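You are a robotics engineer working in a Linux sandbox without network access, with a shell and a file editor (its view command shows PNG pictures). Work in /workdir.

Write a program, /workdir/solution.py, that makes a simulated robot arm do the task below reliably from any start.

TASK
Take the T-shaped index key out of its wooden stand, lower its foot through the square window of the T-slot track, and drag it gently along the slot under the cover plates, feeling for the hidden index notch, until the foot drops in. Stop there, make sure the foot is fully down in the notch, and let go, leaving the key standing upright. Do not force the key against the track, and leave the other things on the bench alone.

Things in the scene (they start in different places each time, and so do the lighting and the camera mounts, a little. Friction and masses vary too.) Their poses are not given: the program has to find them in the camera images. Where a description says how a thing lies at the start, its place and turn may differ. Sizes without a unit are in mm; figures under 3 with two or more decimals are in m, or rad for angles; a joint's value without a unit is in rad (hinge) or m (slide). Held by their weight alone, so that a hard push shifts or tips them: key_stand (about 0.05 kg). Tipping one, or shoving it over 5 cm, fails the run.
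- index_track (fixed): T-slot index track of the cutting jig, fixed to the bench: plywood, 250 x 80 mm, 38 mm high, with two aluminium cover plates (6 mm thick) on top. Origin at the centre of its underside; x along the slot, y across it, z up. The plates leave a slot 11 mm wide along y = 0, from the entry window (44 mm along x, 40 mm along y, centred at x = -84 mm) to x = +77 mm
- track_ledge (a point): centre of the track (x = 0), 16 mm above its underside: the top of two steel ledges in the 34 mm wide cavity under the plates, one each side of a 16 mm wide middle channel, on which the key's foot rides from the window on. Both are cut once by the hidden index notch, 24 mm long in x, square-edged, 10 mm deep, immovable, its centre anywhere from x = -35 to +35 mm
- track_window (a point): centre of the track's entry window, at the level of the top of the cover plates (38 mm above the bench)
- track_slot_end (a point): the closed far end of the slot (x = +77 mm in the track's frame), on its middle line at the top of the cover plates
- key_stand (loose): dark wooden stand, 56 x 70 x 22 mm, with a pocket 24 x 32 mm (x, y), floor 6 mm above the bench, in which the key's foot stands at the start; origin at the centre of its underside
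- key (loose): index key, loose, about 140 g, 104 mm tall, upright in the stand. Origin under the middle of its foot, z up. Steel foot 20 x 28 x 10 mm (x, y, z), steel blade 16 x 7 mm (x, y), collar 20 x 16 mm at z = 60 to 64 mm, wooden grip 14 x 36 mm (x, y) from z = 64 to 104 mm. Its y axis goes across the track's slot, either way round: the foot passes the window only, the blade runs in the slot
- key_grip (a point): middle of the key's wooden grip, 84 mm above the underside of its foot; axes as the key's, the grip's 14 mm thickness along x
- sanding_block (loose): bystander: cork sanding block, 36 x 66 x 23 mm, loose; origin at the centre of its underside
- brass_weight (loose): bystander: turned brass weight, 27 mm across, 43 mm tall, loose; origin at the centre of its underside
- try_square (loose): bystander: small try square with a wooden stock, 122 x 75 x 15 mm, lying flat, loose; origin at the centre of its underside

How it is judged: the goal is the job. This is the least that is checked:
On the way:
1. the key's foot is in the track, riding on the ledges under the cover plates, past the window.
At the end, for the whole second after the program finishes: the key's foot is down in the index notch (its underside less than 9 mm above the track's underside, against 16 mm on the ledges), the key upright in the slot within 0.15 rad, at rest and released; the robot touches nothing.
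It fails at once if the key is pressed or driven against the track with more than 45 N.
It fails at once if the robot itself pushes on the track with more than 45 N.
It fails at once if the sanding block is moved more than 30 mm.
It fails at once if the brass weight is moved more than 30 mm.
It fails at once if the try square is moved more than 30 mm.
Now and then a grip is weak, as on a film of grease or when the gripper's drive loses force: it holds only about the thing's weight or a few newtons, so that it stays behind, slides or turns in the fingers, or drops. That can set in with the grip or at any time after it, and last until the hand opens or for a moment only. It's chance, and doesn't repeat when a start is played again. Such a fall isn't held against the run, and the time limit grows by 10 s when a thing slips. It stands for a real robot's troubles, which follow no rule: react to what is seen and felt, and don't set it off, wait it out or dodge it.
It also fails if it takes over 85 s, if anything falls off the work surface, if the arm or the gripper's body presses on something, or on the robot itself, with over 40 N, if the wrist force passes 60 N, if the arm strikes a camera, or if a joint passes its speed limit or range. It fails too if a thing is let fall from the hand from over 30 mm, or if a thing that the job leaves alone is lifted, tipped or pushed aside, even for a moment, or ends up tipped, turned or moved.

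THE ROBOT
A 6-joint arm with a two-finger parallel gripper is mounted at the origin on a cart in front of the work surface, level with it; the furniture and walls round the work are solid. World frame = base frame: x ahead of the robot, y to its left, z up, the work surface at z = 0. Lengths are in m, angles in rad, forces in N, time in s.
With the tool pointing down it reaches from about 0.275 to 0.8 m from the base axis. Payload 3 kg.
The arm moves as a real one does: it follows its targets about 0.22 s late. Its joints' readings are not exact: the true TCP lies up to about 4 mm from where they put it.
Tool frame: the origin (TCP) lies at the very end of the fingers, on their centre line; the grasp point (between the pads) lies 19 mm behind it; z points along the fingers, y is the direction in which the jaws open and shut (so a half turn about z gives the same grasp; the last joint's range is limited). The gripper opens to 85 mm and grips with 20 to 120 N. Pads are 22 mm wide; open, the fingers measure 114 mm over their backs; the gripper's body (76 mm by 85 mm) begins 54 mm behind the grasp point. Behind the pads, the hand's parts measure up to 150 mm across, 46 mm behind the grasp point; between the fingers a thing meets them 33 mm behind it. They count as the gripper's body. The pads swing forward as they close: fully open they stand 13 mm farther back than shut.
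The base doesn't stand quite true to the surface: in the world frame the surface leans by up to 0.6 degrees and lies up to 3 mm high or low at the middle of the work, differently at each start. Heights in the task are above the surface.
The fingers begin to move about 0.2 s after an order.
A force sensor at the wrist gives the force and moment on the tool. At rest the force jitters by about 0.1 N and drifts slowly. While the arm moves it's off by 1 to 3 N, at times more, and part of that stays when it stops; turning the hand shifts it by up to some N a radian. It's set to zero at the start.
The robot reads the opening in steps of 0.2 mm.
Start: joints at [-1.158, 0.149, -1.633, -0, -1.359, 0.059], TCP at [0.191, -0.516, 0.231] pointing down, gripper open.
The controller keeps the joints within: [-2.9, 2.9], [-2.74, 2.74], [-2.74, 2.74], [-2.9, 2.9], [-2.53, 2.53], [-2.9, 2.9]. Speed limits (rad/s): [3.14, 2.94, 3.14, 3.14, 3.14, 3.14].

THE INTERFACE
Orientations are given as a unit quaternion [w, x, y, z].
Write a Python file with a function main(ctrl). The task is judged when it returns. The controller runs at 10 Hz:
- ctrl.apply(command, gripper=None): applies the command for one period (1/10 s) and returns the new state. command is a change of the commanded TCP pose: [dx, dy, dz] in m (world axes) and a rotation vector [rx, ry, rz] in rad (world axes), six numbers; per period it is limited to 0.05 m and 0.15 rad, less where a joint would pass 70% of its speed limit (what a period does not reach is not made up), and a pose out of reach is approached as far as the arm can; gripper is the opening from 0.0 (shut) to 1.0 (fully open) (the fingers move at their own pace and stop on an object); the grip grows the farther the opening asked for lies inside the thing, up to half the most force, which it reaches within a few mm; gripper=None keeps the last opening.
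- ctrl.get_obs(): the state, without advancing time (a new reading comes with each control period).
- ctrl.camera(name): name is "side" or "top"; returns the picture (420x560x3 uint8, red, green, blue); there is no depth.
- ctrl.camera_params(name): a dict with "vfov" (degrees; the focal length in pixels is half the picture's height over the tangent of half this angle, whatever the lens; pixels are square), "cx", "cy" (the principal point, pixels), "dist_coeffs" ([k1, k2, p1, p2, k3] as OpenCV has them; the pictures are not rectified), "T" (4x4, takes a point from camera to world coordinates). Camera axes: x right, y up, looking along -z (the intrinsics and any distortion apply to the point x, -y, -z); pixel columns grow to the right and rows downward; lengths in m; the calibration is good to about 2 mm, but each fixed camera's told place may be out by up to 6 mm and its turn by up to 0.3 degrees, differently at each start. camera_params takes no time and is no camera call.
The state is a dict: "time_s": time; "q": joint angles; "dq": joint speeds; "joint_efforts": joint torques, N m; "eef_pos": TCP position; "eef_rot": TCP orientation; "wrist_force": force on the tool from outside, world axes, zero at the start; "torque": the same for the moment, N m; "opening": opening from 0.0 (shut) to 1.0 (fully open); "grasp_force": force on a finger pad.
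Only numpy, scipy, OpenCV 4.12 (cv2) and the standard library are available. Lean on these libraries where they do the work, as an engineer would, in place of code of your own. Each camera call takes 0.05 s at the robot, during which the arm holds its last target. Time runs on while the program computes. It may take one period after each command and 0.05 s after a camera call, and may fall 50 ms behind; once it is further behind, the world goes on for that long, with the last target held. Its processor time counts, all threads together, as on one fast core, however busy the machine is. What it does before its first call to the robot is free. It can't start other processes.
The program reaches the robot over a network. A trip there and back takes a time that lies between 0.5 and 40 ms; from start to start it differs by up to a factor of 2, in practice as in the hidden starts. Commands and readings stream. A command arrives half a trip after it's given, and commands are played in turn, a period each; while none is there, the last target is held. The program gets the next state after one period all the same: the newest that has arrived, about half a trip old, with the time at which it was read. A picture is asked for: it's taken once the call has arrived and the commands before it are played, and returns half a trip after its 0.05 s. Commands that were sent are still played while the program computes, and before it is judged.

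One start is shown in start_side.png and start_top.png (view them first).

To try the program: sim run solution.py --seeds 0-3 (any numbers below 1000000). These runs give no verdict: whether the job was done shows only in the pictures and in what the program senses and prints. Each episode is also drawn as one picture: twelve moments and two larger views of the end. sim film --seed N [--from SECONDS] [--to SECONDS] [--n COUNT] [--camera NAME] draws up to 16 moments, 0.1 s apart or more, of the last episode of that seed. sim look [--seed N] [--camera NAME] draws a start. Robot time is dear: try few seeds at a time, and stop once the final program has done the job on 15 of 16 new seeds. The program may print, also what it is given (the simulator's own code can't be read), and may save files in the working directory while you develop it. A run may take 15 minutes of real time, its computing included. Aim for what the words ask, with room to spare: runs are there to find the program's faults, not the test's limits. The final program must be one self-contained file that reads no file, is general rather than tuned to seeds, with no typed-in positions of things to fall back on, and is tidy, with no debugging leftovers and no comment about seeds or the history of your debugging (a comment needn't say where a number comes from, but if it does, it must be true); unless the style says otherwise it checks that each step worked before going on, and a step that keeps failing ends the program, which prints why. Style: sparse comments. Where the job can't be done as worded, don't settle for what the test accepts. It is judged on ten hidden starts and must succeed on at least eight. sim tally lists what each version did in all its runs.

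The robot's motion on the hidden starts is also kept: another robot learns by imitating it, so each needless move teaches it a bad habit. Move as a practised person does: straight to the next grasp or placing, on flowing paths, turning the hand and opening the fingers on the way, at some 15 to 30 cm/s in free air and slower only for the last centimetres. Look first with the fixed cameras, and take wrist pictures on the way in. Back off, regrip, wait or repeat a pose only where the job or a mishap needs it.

View /workdir/start_side.png

View /workdir/start_top.png

```bash
cd /workdir; ls -la; sim --help; sim run --help; sim look --help; sim film --help; python3 -V; nproc
```

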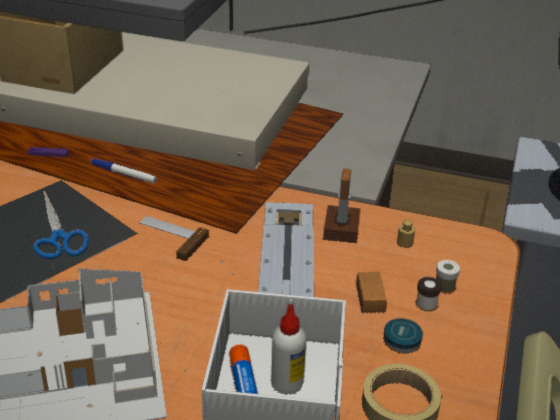

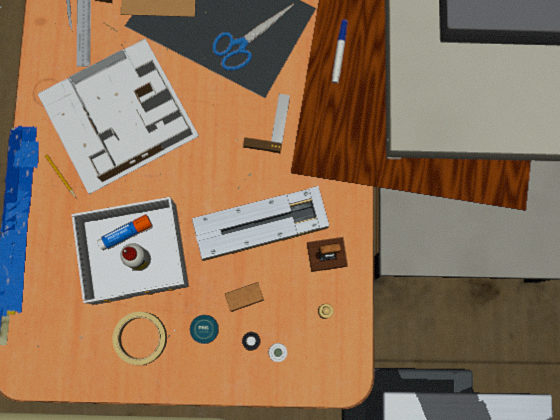

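```text
total 772
drwxr-xr-x  3 agent agent   4096 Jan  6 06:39 .
drwxr-xr-x 23 root  root    4096 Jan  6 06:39 ..
drwxr-xr-x  2 agent agent   4096 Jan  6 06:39 pics
-rw-r--r--  1 agent agent 362574 Jan  1  1970 start_side.png
-rw-r--r--  1 agent agent 410578 Jan  1  1970 start_top.png
usage: sim [-h] {run,look,film,tally} ...

positional arguments:
  {run,look,film,tally}

options:
  -h, --help            show this help message and exit
usage: sim run [-h] [--seeds SEEDS] [--film] program

positional arguments:
  program

options:
  -h, --help     show this help message and exit
  --seeds SEEDS
  --film
usage: sim look [-h] [--seed SEED] [--camera CAMERA]

options:
  -h, --help       show this help message and exit
  --seed SEED
  --camera CAMERA
usage: sim film [-h] [--seed SEED] [--from START] [--to STOP] [--n N]
                [--camera CAMERA]

options:
  -h, --help       show this help message and exit
  --seed SEED
  --from START
  --to STOP
  --n N
  --camera CAMERA
Python 3.13.15
4
```

```bash
cd /workdir; for s in 0 1 2; do sim look --seed $s; done; ls pics; sim tally
```

```text
picture: /workdir/pics/look_1.png
picture: /workdir/pics/look_2.png
picture: /workdir/pics/look_3.png
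look_1.png
look_2.png
look_3.png
no runs yet
```

View /workdir/pics/look_1.png

View /workdir/pics/look_2.png

View /workdir/pics/look_3.png

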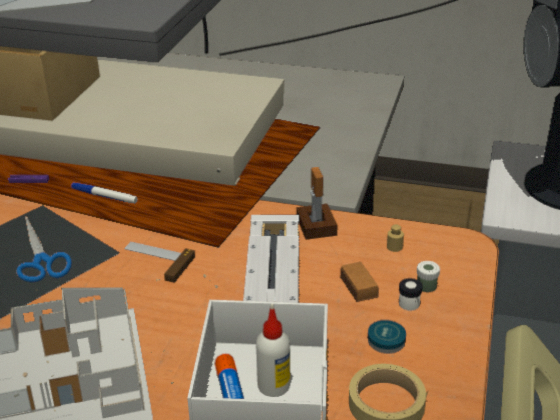

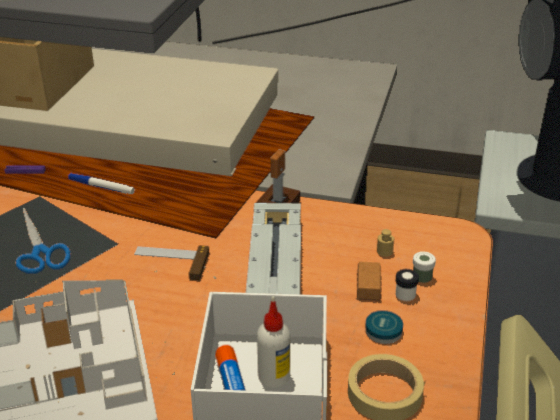

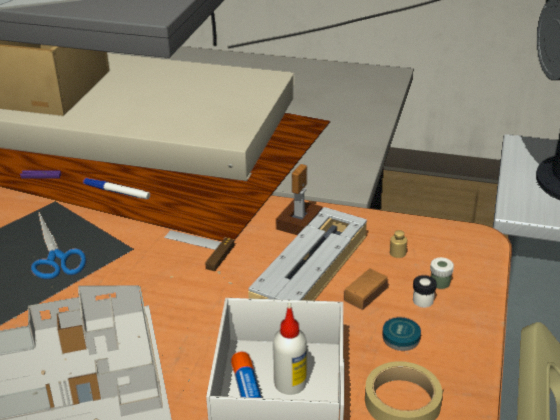

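```bash
cd /workdir; mkdir -p data; cat > cap.py <<'E'
import numpy as np, pickle, time, os
def main(ctrl):
    d={n:(ctrl.camera(n),ctrl.camera_params(n)) for n in ("top","side")}
    d['obs']=ctrl.get_obs()
    d['top2']=ctrl.camera('top')
    k=len(os.listdir('data'))
    pickle.dump(d,open(f'data/c{time.time_ns()}.pkl','wb'))
    if k==0: print(d['top'][1],d['side'][1],d['obs'])
E
time sim run cap.py --seeds 0-11; ls data pics
```

```text
seed 0: ran (1.51 s)
  peaks (forces smoothed over 0.04 s; joint_speed as a share of its limit): {'wrist_N': 0.02, 'joint_speed': 0.0}
seed 1: ran (1.53 s)
  peaks (forces smoothed over 0.04 s; joint_speed as a share of its limit): {'wrist_N': 0.02, 'joint_speed': 0.0}
  printed:
    {'vfov': 32.40085401241184, 'cx': 287.1661401785491, 'cy': 203.6641815325992, 'dist_coeffs': array([-0.03618683,  0.        ,  0.        ,  0.        ,  0.        ]), 'T': array([[-0.01902716,  0.98746143, -0.15670957,  0.25260169],
           [-0.99980977, -0.01811945,  0.00721898,  0.35095244],
           [ 0.00428898,  0.15681711,  0.98761835,  1.36973575],
           [ 0.        ,  0.        ,  0.        ,  1.        ]])} {'vfov': 28.421784865754244, 'cx': 274.99137691415535, 'cy': 205.58458542916395, 'dist_coeffs': array([0.09144288, 0.        , 0.        , 0.        , 0.        ]), 'T': array([[-0.96721583,  0.142609  , -0.21013381,  0.18297293],
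           [-0.25394917, -0.53715102,  0.8043498 ,  1.41214443],
           [ 0.00183392,  0.83134316,  0.55575641,  0.82404034],
           [ 0.        ,  0.        ,  0.        ,  1.        ]])} {'time_s': 0.1417, 'q': array([-1.15809755e+00,  1.49611372e-01, -1.63353031e+00,  5.42927180e-05,
           -1.35949794e+00,  5.88846200e-02]), 'dq': array([-0.00038765,  0.00209474, -0.0008697 , -0.00122706, -0.0002093 ,
           -0.00134729]), 'joint_efforts': array([ 1.48436938e-01, -3.59892530e+01,  2.01666550e+01, -6.78542190e-01,
           -1.08293410e-02, -1.82340834e-02]), 'eef_pos': array([ 0.1904895 , -0.51570231,  0.23075515]), 'eef_rot': array([-2.96072108e-04,  8.20508119e-01, -5.71634632e-01, -4.32524665e-04]), 'wrist_force': array([ 0.01858359, -0.02268448,  0.00359716]), 'torque': array([-0.00090813, -0.00115307,  0.01606162]), 'grasp_force': 0.0, 'opening': 0.9997189695550351}
seed 2: ran (1.5 s)
  peaks (forces smoothed over 0.04 s; joint_speed as a share of its limit): {'wrist_N': 0.02, 'joint_speed': 0.0}
seed 3: ran (1.52 s)
  peaks (forces smoothed over 0.04 s; joint_speed as a share of its limit): {'wrist_N': 0.02, 'joint_speed': 0.0}
seed 4: ran (1.54 s)
  peaks (forces smoothed over 0.04 s; joint_speed as a share of its limit): {'wrist_N': 0.03, 'joint_speed': 0.0}
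seed 5: ran (1.52 s)
  peaks (forces smoothed over 0.04 s; joint_speed as a share of its limit): {'wrist_N': 0.03, 'joint_speed': 0.0}
seed 6: ran (1.53 s)
  peaks (forces smoothed over 0.04 s; joint_speed as a share of its limit): {'wrist_N': 0.02, 'joint_speed': 0.0}
seed 7: ran (1.54 s)
  peaks (forces smoothed over 0.04 s; joint_speed as a share of its limit): {'wrist_N': 0.02, 'joint_speed': 0.0}
seed 8: ran (1.52 s)
  peaks (forces smoothed over 0.04 s; joint_speed as a share of its limit): {'wrist_N': 0.03, 'joint_speed': 0.0}
seed 9: ran (1.54 s)
  peaks (forces smoothed over 0.04 s; joint_speed as a share of its limit): {'wrist_N': 0.02, 'joint_speed': 0.0}
seed 10: refused: no start without overlap in 40 draws; the last: dark_board (dark_board_c0) and try_square (try_square_c1) overlap by 1.8 mm
seed 11: ran (1.53 s)
  peaks (forces smoothed over 0.04 s; joint_speed as a share of its limit): {'wrist_N': 0.02, 'joint_speed': 0.0}
12 run; prints shown for 1 of 12 runs
data:
c1799217598844247984.pkl
c1799217598949218078.pkl
c1799217599114117868.pkl
c1799217600003682235.pkl
c1799217604191948345.pkl
c1799217604199206725.pkl
c1799217604273327680.pkl
c1799217604812951068.pkl
c1799217608466594670.pkl
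c1799217609004381128.pkl
c1799217609396339675.pkl

pics:
look_1.png
look_2.png
look_3.png

real	0m14.580s
user	0m0.026s
sys	0m0.007s
```

```bash
cd /workdir; cat > v.py <<'E'
import numpy as np,cv2,pickle,glob
D=[pickle.load(open(f,'rb')) for f in sorted(glob.glob('data/c*.pkl'))]
def proj(cp,P):
    T=cp['T'];c=(np.atleast_2d(P)-T[:3,3])@T[:3,:3]
    x=c[:,0]/-c[:,2];y=c[:,1]/c[:,2]
    k=1+cp['dist_coeffs'][0]*(x*x+y*y);f=210/np.tan(np.radians(cp['vfov']/2))
    return np.c_[cp['cx']+f*x*k,cp['cy']+f*y*k]
if __name__=='__main__':
  for n,(x0,x1,y0,y1) in {'top':(160,420,120,320),'side':(190,410,130,320)}.items():
    ims=[cv2.resize(d[n][0][y0:y1,x0:x1,::-1],None,fx=2,fy=2,interpolation=cv2.INTER_CUBIC) for d in D]
    ims+=[ims[0]*0]*(12-len(ims))
    cv2.imwrite(f'pics/m_{n}.png',np.vstack([np.hstack(ims[i:i+3]) for i in range(0,12,3)]))
  for d in D:
    print(d['top'][1]['T'][:3,3],d['side'][1]['T'][:3,3],d['top'][1]['vfov'],d['top'][1]['dist_coeffs'],np.std(d['top'][0].astype(float)-d['top2']))
E
python3 v.py
```

View /workdir/pics/m_top.png

View /workdir/pics/m_side.png

```text
[0.25260169 0.35095244 1.36973575] [0.18297293 1.41214443 0.82404034] 32.40085401241184 [-0.03618683  0.          0.          0.          0.        ] 4.1442034614832535
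[0.24172948 0.3532393  1.37522377] [0.15870981 1.40222228 0.80771394] 32.40085401241184 [-0.03618683  0.          0.          0.          0.        ] 4.1432626621242346
[0.22508279 0.33299061 1.39573777] [0.17978911 1.40094864 0.8235973 ] 32.40085401241184 [-0.03618683  0.          0.          0.          0.        ] 4.099398969245242
[0.22899778 0.33825219 1.38694431] [0.15012054 1.40184494 0.81152447] 32.40085401241184 [-0.03618683  0.          0.          0.          0.        ] 4.200917124333156
[0.23561934 0.32743967 1.39960822] [0.1673158  1.40020267 0.82978449] 32.40085401241184 [-0.03618683  0.          0.          0.          0.        ] 4.230237117784665
[0.21813702 0.33661451 1.39373049] [0.18725942 1.3945207  0.81640403] 32.40085401241184 [-0.03618683  0.          0.          0.          0.        ] 4.198071163006642
[0.25148392 0.35082012 1.36887837] [0.17001945 1.41441908 0.82576713] 32.40085401241184 [-0.03618683  0.          0.          0.          0.        ] 4.0613166044657385
[0.23619159 0.34804486 1.36503121] [0.15663133 1.38120686 0.80168566] 32.40085401241184 [-0.03618683  0.          0.          0.          0.        ] 4.274008332854112
[0.22483869 0.34877649 1.39278183] [0.18275298 1.38983962 0.80351883] 32.40085401241184 [-0.03618683  0.          0.          0.          0.        ] 4.143624170448497
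[0.21348775 0.35158892 1.36213728] [0.16072328 1.40663379 0.79670005] 32.40085401241184 [-0.03618683  0.          0.          0.          0.        ] 4.1542639786029065
[0.22157454 0.356201   1.38705981] [0.18990992 1.41548107 0.81593866] 32.40085401241184 [-0.03618683  0.          0.          0.          0.        ] 4.144917920843697
```

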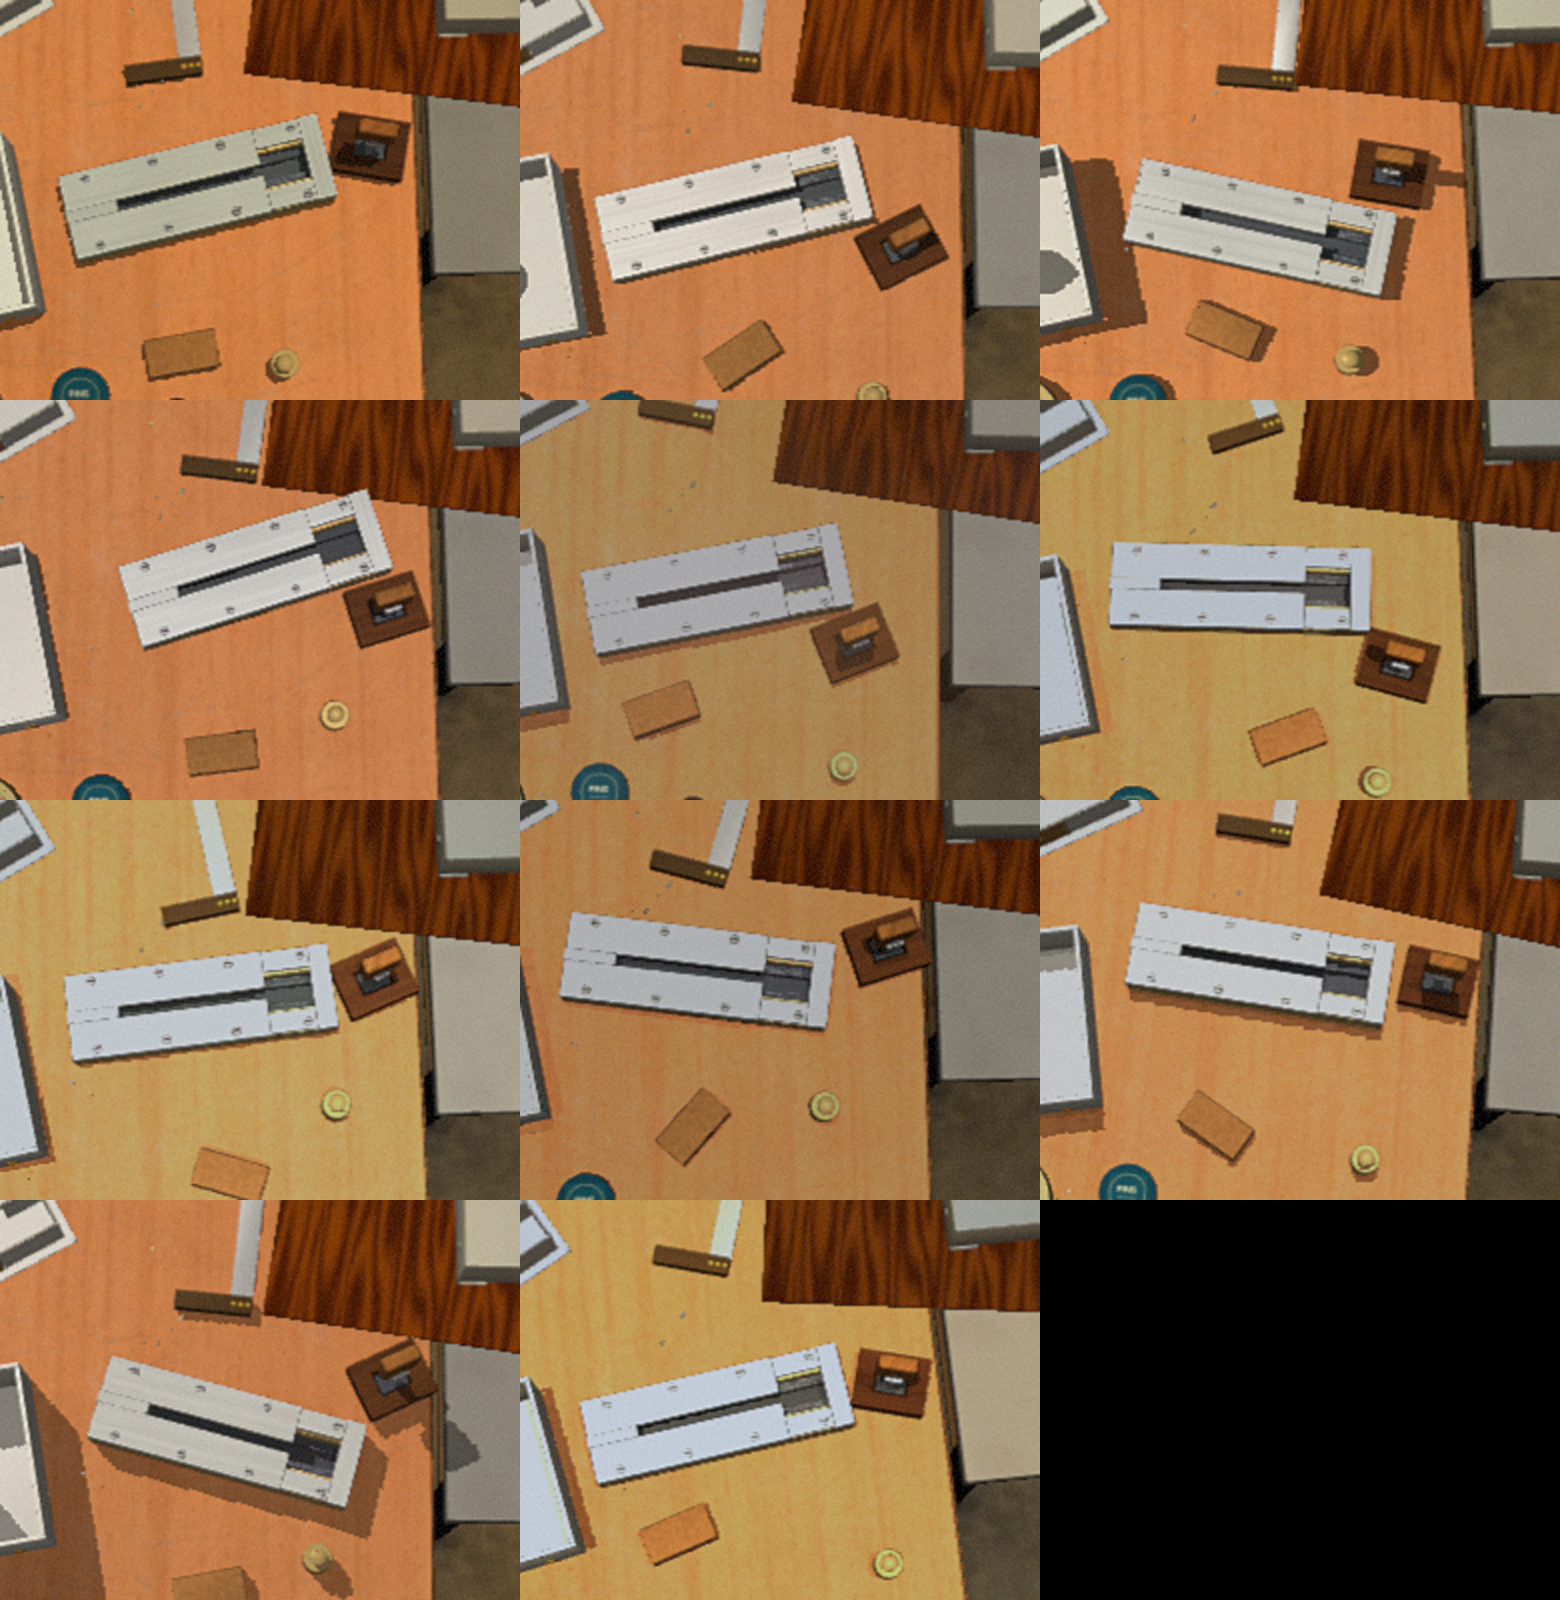

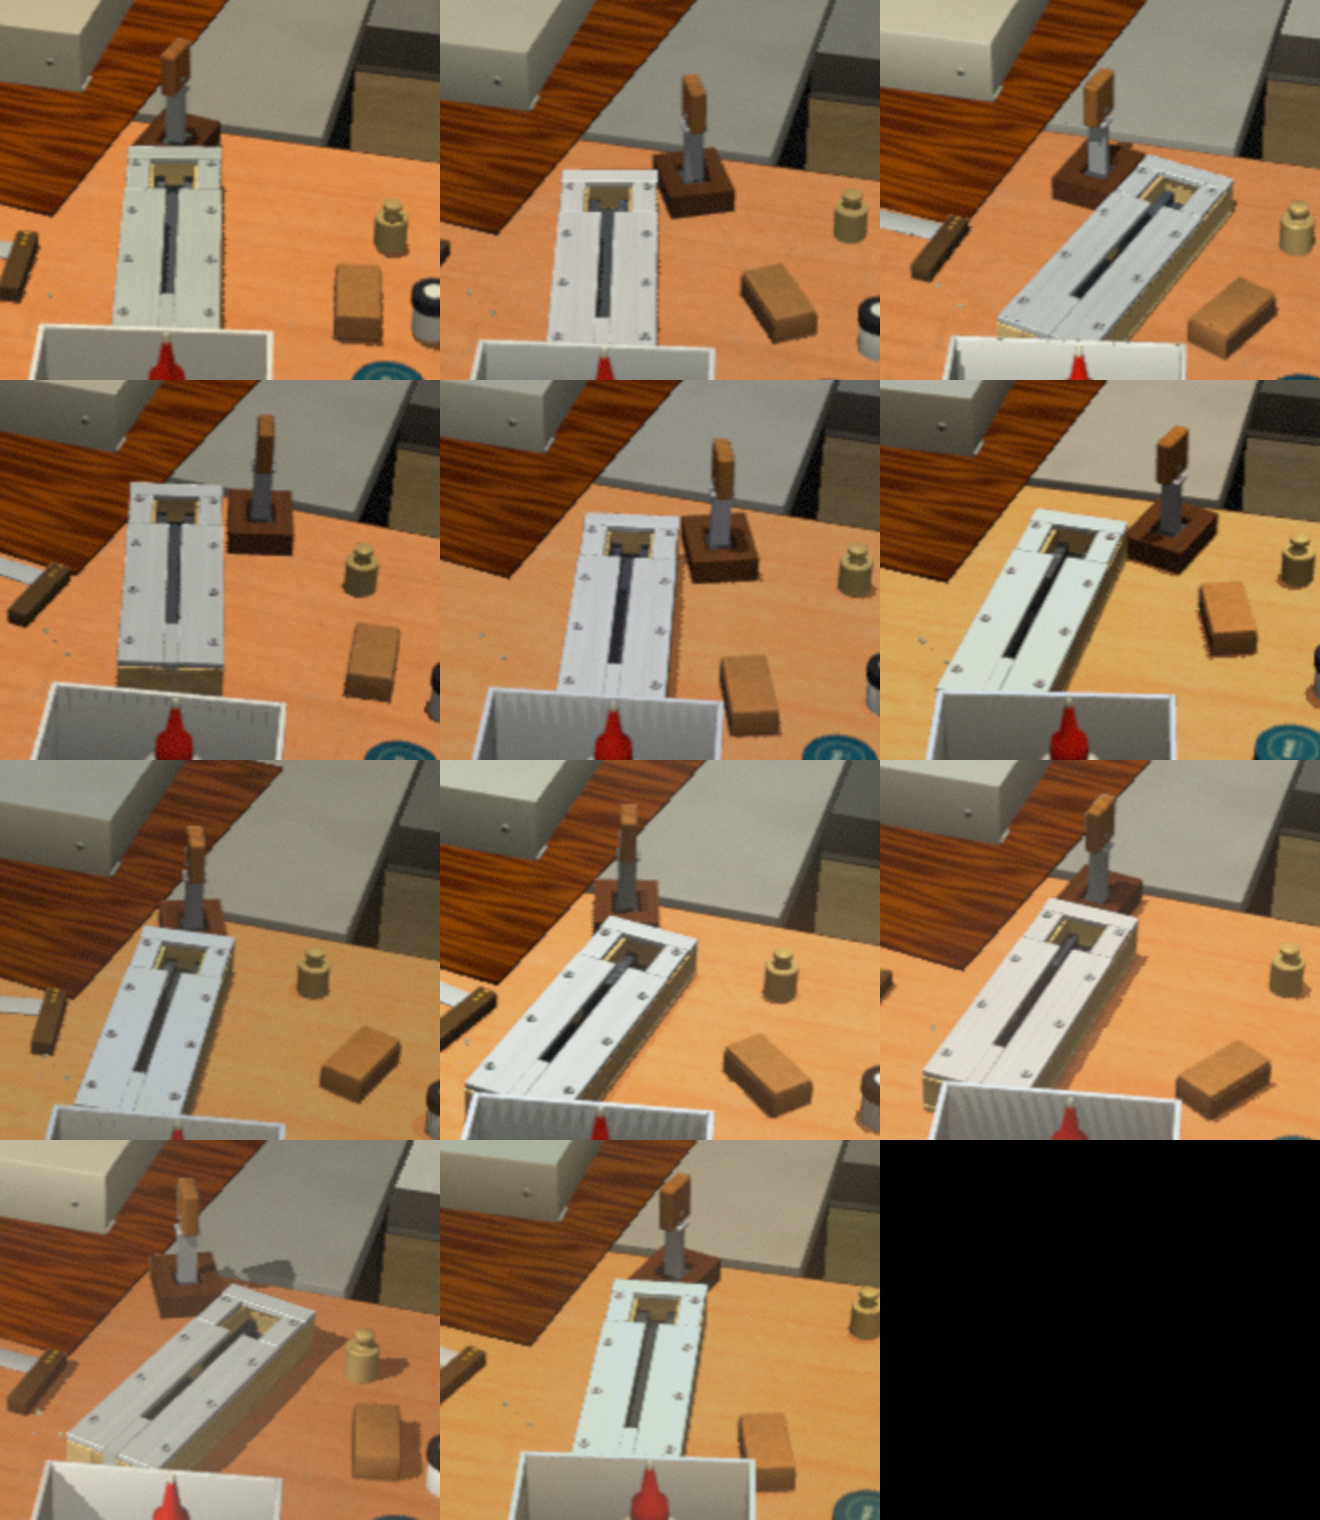

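```bash
cd /workdir; cat > z.py <<'E'
from v import *
rows=[]
for i,(tx,ty,sx,sy) in {0:(345,193,278,178),2:(353,207,300,195),9:(355,208,283,185)}.items():
    d=D[i]
    a=d['top'][0][ty-35:ty+45,tx-55:tx+30,::-1];b=d['side'][0][sy-35:sy+45,sx-40:sx+45,::-1]
    rows.append(np.vstack([cv2.resize(x,None,fx=6,fy=6,interpolation=cv2.INTER_NEAREST) for x in (a,b)]))
cv2.imwrite('pics/z.png',np.hstack(rows))
E
python3 z.py
```

View /workdir/pics/z.png

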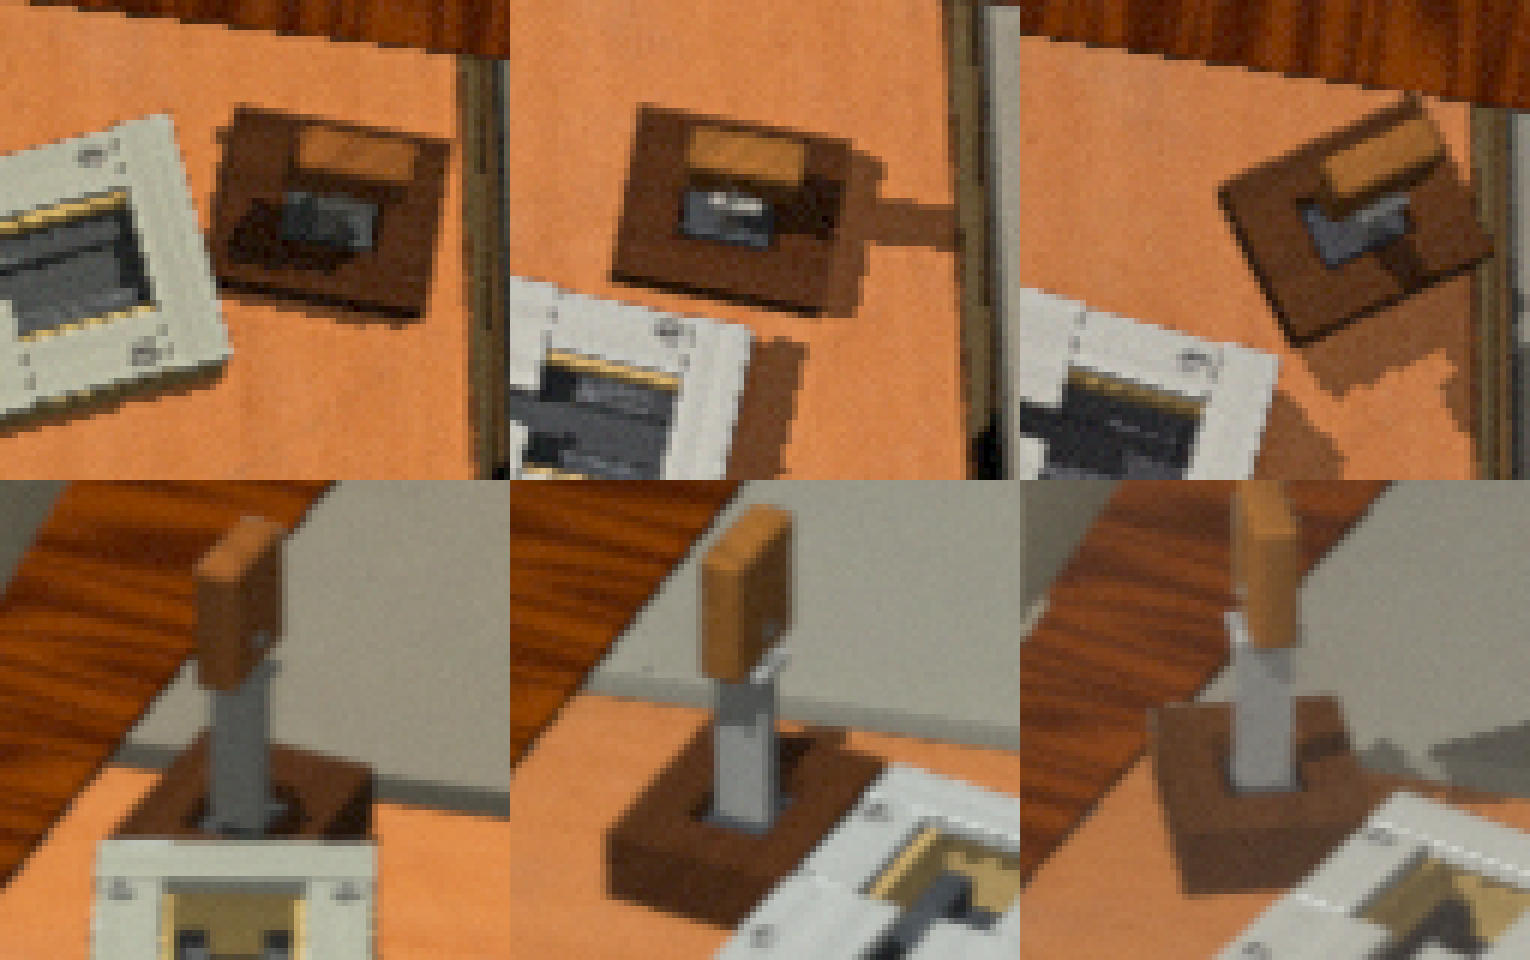

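```bash
cd /workdir; cat > vis.py <<'E'
import itertools

import cv2
import numpy as np
from scipy.optimize import minimize
from scipy.spatial.transform import Rotation

cv2.setNumThreads(1)
MM = 1e-3
UP = np.array([0.0, 0.0, 1.0])


def box(sx, sy, z0, z1, x=0.0):
    return np.array([[x - sx / 2, -sy / 2, z0], [x + sx / 2, sy / 2, z1]]) * MM


FOOT, BLADE = box(20, 28, 0, 10), box(16, 7, 10, 60)
COLLAR, GRIP = box(20, 16, 60, 64), box(14, 36, 64, 104)
KEY = [FOOT, BLADE, COLLAR, GRIP]
STAND = box(56, 70, 0, 22)
TRACK = box(250, 80, 0, 38)
PLATE_Z, LEDGE_Z, NOTCH_Z, POCKET_Z = 38 * MM, 16 * MM, 6 * MM, 6 * MM
WINDOW_X = -84 * MM


def rot_z(angle):
    c, s = np.cos(angle), np.sin(angle)
    return np.array([[c, -s, 0], [s, c, 0], [0, 0, 1]])


class Pose:
    def __init__(self, p, R):
        self.p, self.R = np.array(p, float), R

    def __call__(self, local):
        return np.asarray(local) @ self.R.T + self.p

    def local(self, world):
        return (np.asarray(world) - self.p) @ self.R

    @property
    def yaw(self):
        return np.arctan2(self.R[1, 0], self.R[0, 0])


class Camera:
    def __init__(self, params):
        T = np.array(params["T"])
        self.pose = Pose(T[:3, 3], T[:3, :3] * [1, -1, -1])
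        self.f = 210 / np.tan(np.radians(params["vfov"]) / 2)
        self.centre = np.array([params["cx"], params["cy"]])
        self.dist = np.array(params["dist_coeffs"], float)

    def set_image(self, image):
        self.image = cv2.GaussianBlur(image.astype(np.float32), (0, 0), 0.6)

    def project(self, points):
        c = self.pose.local(points)
        x, y = c[..., 0] / c[..., 2], c[..., 1] / c[..., 2]
        k1, k2, p1, p2, k3 = self.dist
        r2 = x * x + y * y
        k = 1 + r2 * (k1 + r2 * (k2 + r2 * k3))
        u = x * k + 2 * p1 * x * y + p2 * (r2 + 2 * x * x)
        v = y * k + 2 * p2 * x * y + p1 * (r2 + 2 * y * y)
        return np.stack([u, v], -1) * self.f + self.centre

    def sample(self, pixels):
        return cv2.remap(self.image, pixels.astype(np.float32), None, cv2.INTER_LINEAR,
                         borderMode=cv2.BORDER_REPLICATE)

    def plan_view(self, centre, half, z, step):
        ticks = np.arange(-half, half, step)
        x, y = np.meshgrid(centre[0] + ticks, centre[1] + ticks)
        grid = np.stack([x, y, np.full_like(x, z)], -1)
        return self.sample(self.project(grid)), grid


def box_edges(b):
    corners = list(itertools.product((0, 1), repeat=3))
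    return [(b[i, range(3)], b[j, range(3)]) for i, j in itertools.combinations(corners, 2)
            if np.abs(np.subtract(i, j)).sum() == 1]


def outline(points, z):
    corners = np.c_[points, np.full(len(points), z)] * MM
    return list(zip(corners, np.roll(corners, -1, 0)))


KEY_EDGES = [e for b in (FOOT, BLADE, GRIP) for e in box_edges(b)]
STAND_EDGES = box_edges(STAND) + outline([(-12, -16), (12, -16), (12, 16), (-12, 16)], 22)
TRACK_EDGES = (outline([(-125, -40), (125, -40), (125, 40), (-125, 40)], 38)
               + outline([(-106, -20), (-62, -20), (-62, -5.5), (77, -5.5),
                          (77, 5.5), (-62, 5.5), (-62, 20), (-106, 20)], 38))


def hidden(points, eye, solids):
    result = np.zeros(points.shape[:-1], bool)
    for pose, b in solids:
        start = pose.local(points)
        ray = pose.local(eye) - start + 1e-12
        t0, t1 = (b[0] + 0.1 * MM - start) / ray, (b[1] - 0.1 * MM - start) / ray
        result |= np.maximum(np.minimum(t0, t1).max(-1), 0) < np.maximum(t0, t1).min(-1)
    return result


class EdgeView:
    """The visible edges of a model in one camera, cut into short pieces."""

    def __init__(self, camera, edges, pose, solids, piece=10 * MM):
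        pieces = []
        for a, b in edges:
            n = max(1, round(np.linalg.norm(b - a) / piece))
            t = ((np.arange(4 * n) + 0.5) / (4 * n)).reshape(n, 4, 1)
            pieces.append(a + t * (b - a))
        points = np.concatenate(pieces)
        points = points[~hidden(pose(points), camera.pose.p, solids).any(1)]
        pixels = camera.project(pose(points))
        along = pixels[:, -1] - pixels[:, 0]
        self.weight = np.linalg.norm(along, axis=1) + 1e-9
        self.normal = np.repeat(along[:, ::-1] * [1, -1] / self.weight[:, None], 4, 0)
        self.camera, self.points = camera, points.reshape(-1, 3)

    def score(self, p, R, reach=0.7):
        """Summed edge contrast for a batch of positions p, all with the rotation R."""
        p = np.atleast_2d(p)
        if not len(self.points):
            return np.zeros(len(p))
        pixels = self.camera.project(self.points @ R.T + p[:, None])
        step = (self.camera.sample(pixels + reach * self.normal)
                - self.camera.sample(pixels - reach * self.normal))
        contrast = np.linalg.norm(step.reshape(len(p), -1, 4, 3).sum(2), axis=2) / 4
        return np.sqrt(contrast + 4) @ self.weight


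def climb(score, steps):
    steps = np.array(steps, float)
    simplex = np.vstack([np.zeros(len(steps)), np.eye(len(steps))])
    best = minimize(lambda v: -float(np.sum(score(v * steps))), simplex[0], method="Nelder-Mead",
                    options={"initial_simplex": simplex, "xatol": 0.05, "fatol": np.inf})
    return best.x * steps


def offsets(half, step, u=(1, 0, 0), v=(0, 1, 0)):
    ticks = np.arange(-half, half + step / 2, step)
    return np.array([a * np.array(u) + b * np.array(v) for a in ticks for b in ticks])


def fit_flat(views, pose, half=0.0, turns=(0.0,)):
    """Best place and heading near pose; returns it with its mean edge contrast."""
    def score(p, R):
        return sum(view.score(p, R) for view in views)

    places = pose.p + offsets(half, 1.5 * MM)
    table = np.array([score(places, rot_z(a) @ pose.R) for a in turns])
    i, j = np.unravel_index(table.argmax(), table.shape)

    def moved(d):
        return places[j] + [d[0], d[1], 0], rot_z(turns[i] + d[2]) @ pose.R

    p, R = moved(climb(lambda d: score(*moved(d)), [MM, MM, 0.02]))
    return Pose(p, R), score(p, R)[0] / sum(view.weight.sum() for view in views)


def find_track(top):
    axis = top.pose.R[:, 2]
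    view, grid = top.plan_view(top.pose.p - axis * top.pose.p[2] / axis[2], 0.4, PLATE_Z, 2 * MM)
    high, low = view.max(2), view.min(2)
    metal = ((high - low < 0.25 * high) & (high > 0.5 * np.percentile(high, 90))).astype(np.uint8)
    metal = cv2.morphologyEx(metal, cv2.MORPH_OPEN, np.ones((3, 3)))
    metal = cv2.morphologyEx(metal, cv2.MORPH_CLOSE, np.ones((3, 3)))
    guesses = []
    for contour in cv2.findContours(metal, cv2.RETR_LIST, cv2.CHAIN_APPROX_SIMPLE)[0]:
        (u, v), (w, h), angle = cv2.minAreaRect(contour)
        if abs(2 * max(w, h) - 250) < 25 and abs(2 * min(w, h) - 80) < 15:
            p = grid[round(v), round(u)] * [1, 1, 0]
            yaw = np.radians(angle + 90 * (h > w))
            guesses += [Pose(p, rot_z(yaw)), Pose(p, rot_z(yaw + np.pi))]
    fits = [fit_flat([EdgeView(top, TRACK_EDGES, g, [])], g, 4.5 * MM) for g in guesses]
    return max(fits, key=lambda fit: fit[1]) if fits else (None, 0)


def align_camera(camera, track):
    """Shifts the camera's told place so that it sees the track where it is."""
    view = EdgeView(camera, TRACK_EDGES, track, [], piece=20 * MM)
    across = camera.pose.R[:, :2]
    shifts = offsets(24 * MM, 1.5 * MM, *across.T)
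    shift = shifts[view.score(track.p + shifts, track.R).argmax()]
    shift += across @ climb(lambda d: view.score(track.p + shift + across @ d, track.R), [MM, MM])
    camera.pose.p -= shift
    return shift


def key_in_stand(cameras, stand, track, half, turns):
    key = Pose(stand.p + POCKET_Z * UP, stand.R)
    solids = [(key, b) for b in KEY] + [(track, TRACK)]
    raised = [(a + POCKET_Z * UP, b + POCKET_Z * UP) for a, b in box_edges(BLADE) + box_edges(GRIP)
              if min(a[2], b[2]) > 0.02 or a[2] != b[2]]
    views = [EdgeView(c, STAND_EDGES, stand, solids + [(stand, STAND)]) for c in cameras]
    views += [EdgeView(c, raised, stand, solids + [(stand, STAND)]) for c in cameras]
    return fit_flat(views, stand, half, turns)


def find_stand(top, side, track):
    view, grid = top.plan_view(track.p, 0.3, STAND[1, 2], 3 * MM)
    dark = (view.max(2) < 0.6 * np.median(view.max(2))).astype(np.float32)
    x, y = np.meshgrid(*[np.arange(-20, 21) * 3.0] * 2)
    yaws = np.arange(0, np.pi, np.pi / 18)
    maps = []
    for yaw in yaws:
        u, v = np.cos(yaw) * x + np.sin(yaw) * y, np.cos(yaw) * y - np.sin(yaw) * x
        margin = np.maximum(abs(u) - 28, abs(v) - 35)
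        rim, around = (margin < 0) & (margin > -12), (margin > 0) & (margin < 9)
        maps.append(cv2.filter2D(dark, -1, rim / rim.sum() - around / around.sum()))
    match, best_yaw = np.max(maps, 0), yaws[np.argmax(maps, 0)]
    fits = []
    for _ in range(3):
        _, _, _, (u, v) = cv2.minMaxLoc(match)
        guess = Pose(grid[v, u] * [1, 1, 0], rot_z(best_yaw[v, u]))
        fits.append(key_in_stand([top, side], guess, track, 7.5 * MM, np.arange(-2, 3) * 0.08))
        cv2.circle(match, (u, v), 10, -1, -1)
    print([round(f[1],2) for f in fits])
    stand = max(fits, key=lambda fit: fit[1])[0]
    return key_in_stand([top, side], stand, track, 0, [0])
E
cat > tv.py <<'E'
from vis import *
from v import D
import time
def draw(cam,img,items,c,w=50,s=5):
    u,v=np.round(cam.project(c)).astype(int)
    im=cv2.resize(np.ascontiguousarray(img[v-w:v+w,u-w:u+w,::-1]),None,fx=s,fy=s,interpolation=cv2.INTER_CUBIC)
    for edges,pose,sol in items:
        ev=EdgeView(cam,edges,pose,sol)
        for p in (cam.project(pose(ev.points))-[u-w,v-w]+.5)*s-.5: cv2.circle(im,tuple(np.round(p).astype(int)),1,(0,255,0),-1)
    return im
if __name__=='__main__':
  ims=[]
  for d in D:
    t=time.process_time()
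    top,side=Camera(d['top'][1]),Camera(d['side'][1]);top.set_image(d['top'][0]);side.set_image(d['side'][0])
    tr,q=find_track(top);t1=time.process_time();sh=align_camera(side,tr);t2=time.process_time();st,q2=find_stand(top,side,tr)
    print(tr.p.round(4),np.degrees(tr.yaw).round(1),round(q,2),(sh*1e3).round(1),st.p.round(4),np.degrees(st.yaw).round(1),round(q2,2),np.round([t1-t,t2-t1,time.process_time()-t2],2))
    key=Pose(st.p+POCKET_Z*UP,st.R);sol=[(key,b) for b in KEY]+[(tr,TRACK),(st,STAND)]
    for cs in ([top],[side]):
        k,_=fit_flat([EdgeView(c,KEY_EDGES,key,sol) for c in cs],key);print('    key only',(key.local(k.p)*1e3).round(1),np.degrees(k.yaw-key.yaw).round(1))
    it=[(TRACK_EDGES,tr,[]),(STAND_EDGES,st,sol),(KEY_EDGES,key,sol)]
    c=(st.p+tr([-.084,0,0]))/2+[0,0,.04]
    ims.append(np.hstack([draw(top,d['top'][0],it,c,s=4),draw(side,d['side'][0],it,c,s=4)]))
  cv2.imwrite('pics/z.png',np.vstack([np.hstack(ims[i:i+2]) for i in range(0,8,2)]))
E
OMP_NUM_THREADS=1 python3 tv.py
```

View /workdir/pics/z.png

```text
[np.float64(6.51), np.float64(3.27), np.float64(4.17)]
[0.4486 0.3951 0.    ] 103.1 9.96 [ 1.2 -2.8  4.5] [0.4865 0.2325 0.    ] 170.2 6.51 [0.07 0.04 0.19]
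    key only [-2.3  0.9  0. ] -0.5
    key only [-0.3  0.6  0. ] 4.5
[np.float64(6.87), np.float64(3.27), np.float64(4.08)]
[0.4616 0.3977 0.    ] 104.0 11.44 [-6.2  2.7 -6.7] [0.4273 0.2392 0.    ] 26.8 6.88 [0.04 0.03 0.19]
    key only [0.2 0.  0. ] 0.9
    key only [ 1.  -0.7  0. ] -3.5
[np.float64(7.15), np.float64(3.97), np.float64(4.4)]
[0.4275 0.3813 0.    ] 75.9 10.61 [ 2.9  6.  -7.3] [0.4783 0.2545 0.    ] 168.7 7.04 [0.04 0.03 0.19]
    key only [-1.1 -0.   0. ] 0.4
    key only [-0.8  2.2  0. ] 4.7
[np.float64(7.62), np.float64(4.17), np.float64(4.03)]
[0.4793 0.3458 0.    ] 107.1 11.09 [ 1.   0.5 -0.3] [0.4399 0.2212 0.    ] 15.9 7.63 [0.04 0.03 0.18]
    key only [0.5 1.2 0. ] 0.6
    key only [-0.4  0.9  0. ] -1.4
[np.float64(4.3), np.float64(3.88), np.float64(4.16)]
[0.4555 0.3919 0.    ] 102.5 9.51 [ 0.3  0.3 -0.3] [0.7323 0.6163 0.    ] 26.3 4.36 [0.04 0.03 0.19]
    key only [ 1.6 -0.9  0. ] 0.8
    key only [-0.4  1.8  0. ] 0.0
[np.float64(7.2), np.float64(4.41), np.float64(4.2)]
[0.4729 0.3952 0.    ] 87.4 10.52 [ 1.8  1.6 -1.6] [0.3964 0.2459 0.    ] 163.6 7.21 [0.04 0.03 0.17]
    key only [-0.9  1.7  0. ] 0.1
    key only [-0.9  2.3  0. ] 7.5
[np.float64(6.56), np.float64(4.09), np.float64(4.44)]
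[0.4723 0.3883 0.    ] 95.6 10.53 [ 5.9  2.1 -0.5] [0.4927 0.2246 0.    ] 21.1 6.67 [0.04 0.03 0.17]
    key only [-0.  -1.9  0. ] 1.1
    key only [0.9 0.6 0. ] -2.7
[np.float64(6.52), np.float64(4.31), np.float64(3.93)]
[0.475  0.3946 0.    ] 82.4 10.28 [ 0.1  0.2 -0.2] [0.4976 0.2173 0.    ] 16.9 6.51 [0.06 0.03 0.18]
    key only [ 0. -3.  0.] 1.7
    key only [0.  1.3 0. ] -0.3
[np.float64(6.78), np.float64(4.07), np.float64(4.55)]
[0.494  0.3963 0.    ] 85.6 11.01 [-4.6  5.6 -9.9] [0.495  0.2236 0.    ] 172.2 6.79 [0.04 0.03 0.18]
    key only [-0.5 -0.2  0. ] -0.2
    key only [-0.4 -0.   0. ] 6.5
[np.float64(5.9), np.float64(4.11), np.float64(3.89)]
[0.4379 0.374  0.    ] 75.6 10.52 [17.7  4.9  0.8] [0.4937 0.2192 0.    ] 24.9 5.94 [0.04 0.03 0.18]
    key only [ 0.2 -1.   0. ] 2.8
    key only [ 0.  -1.3  0. ] 0.3
[np.float64(7.16), np.float64(3.27), np.float64(4.69)]
[0.4551 0.3944 0.    ] 97.6 11.11 [-1.9 -4.   5. ] [0.471  0.2247 0.    ] 165.3 7.21 [0.04 0.03 0.18]
    key only [-0.9 -1.2  0. ] 0.1
    key only [-0.9  1.9  0. ] 6.6
```

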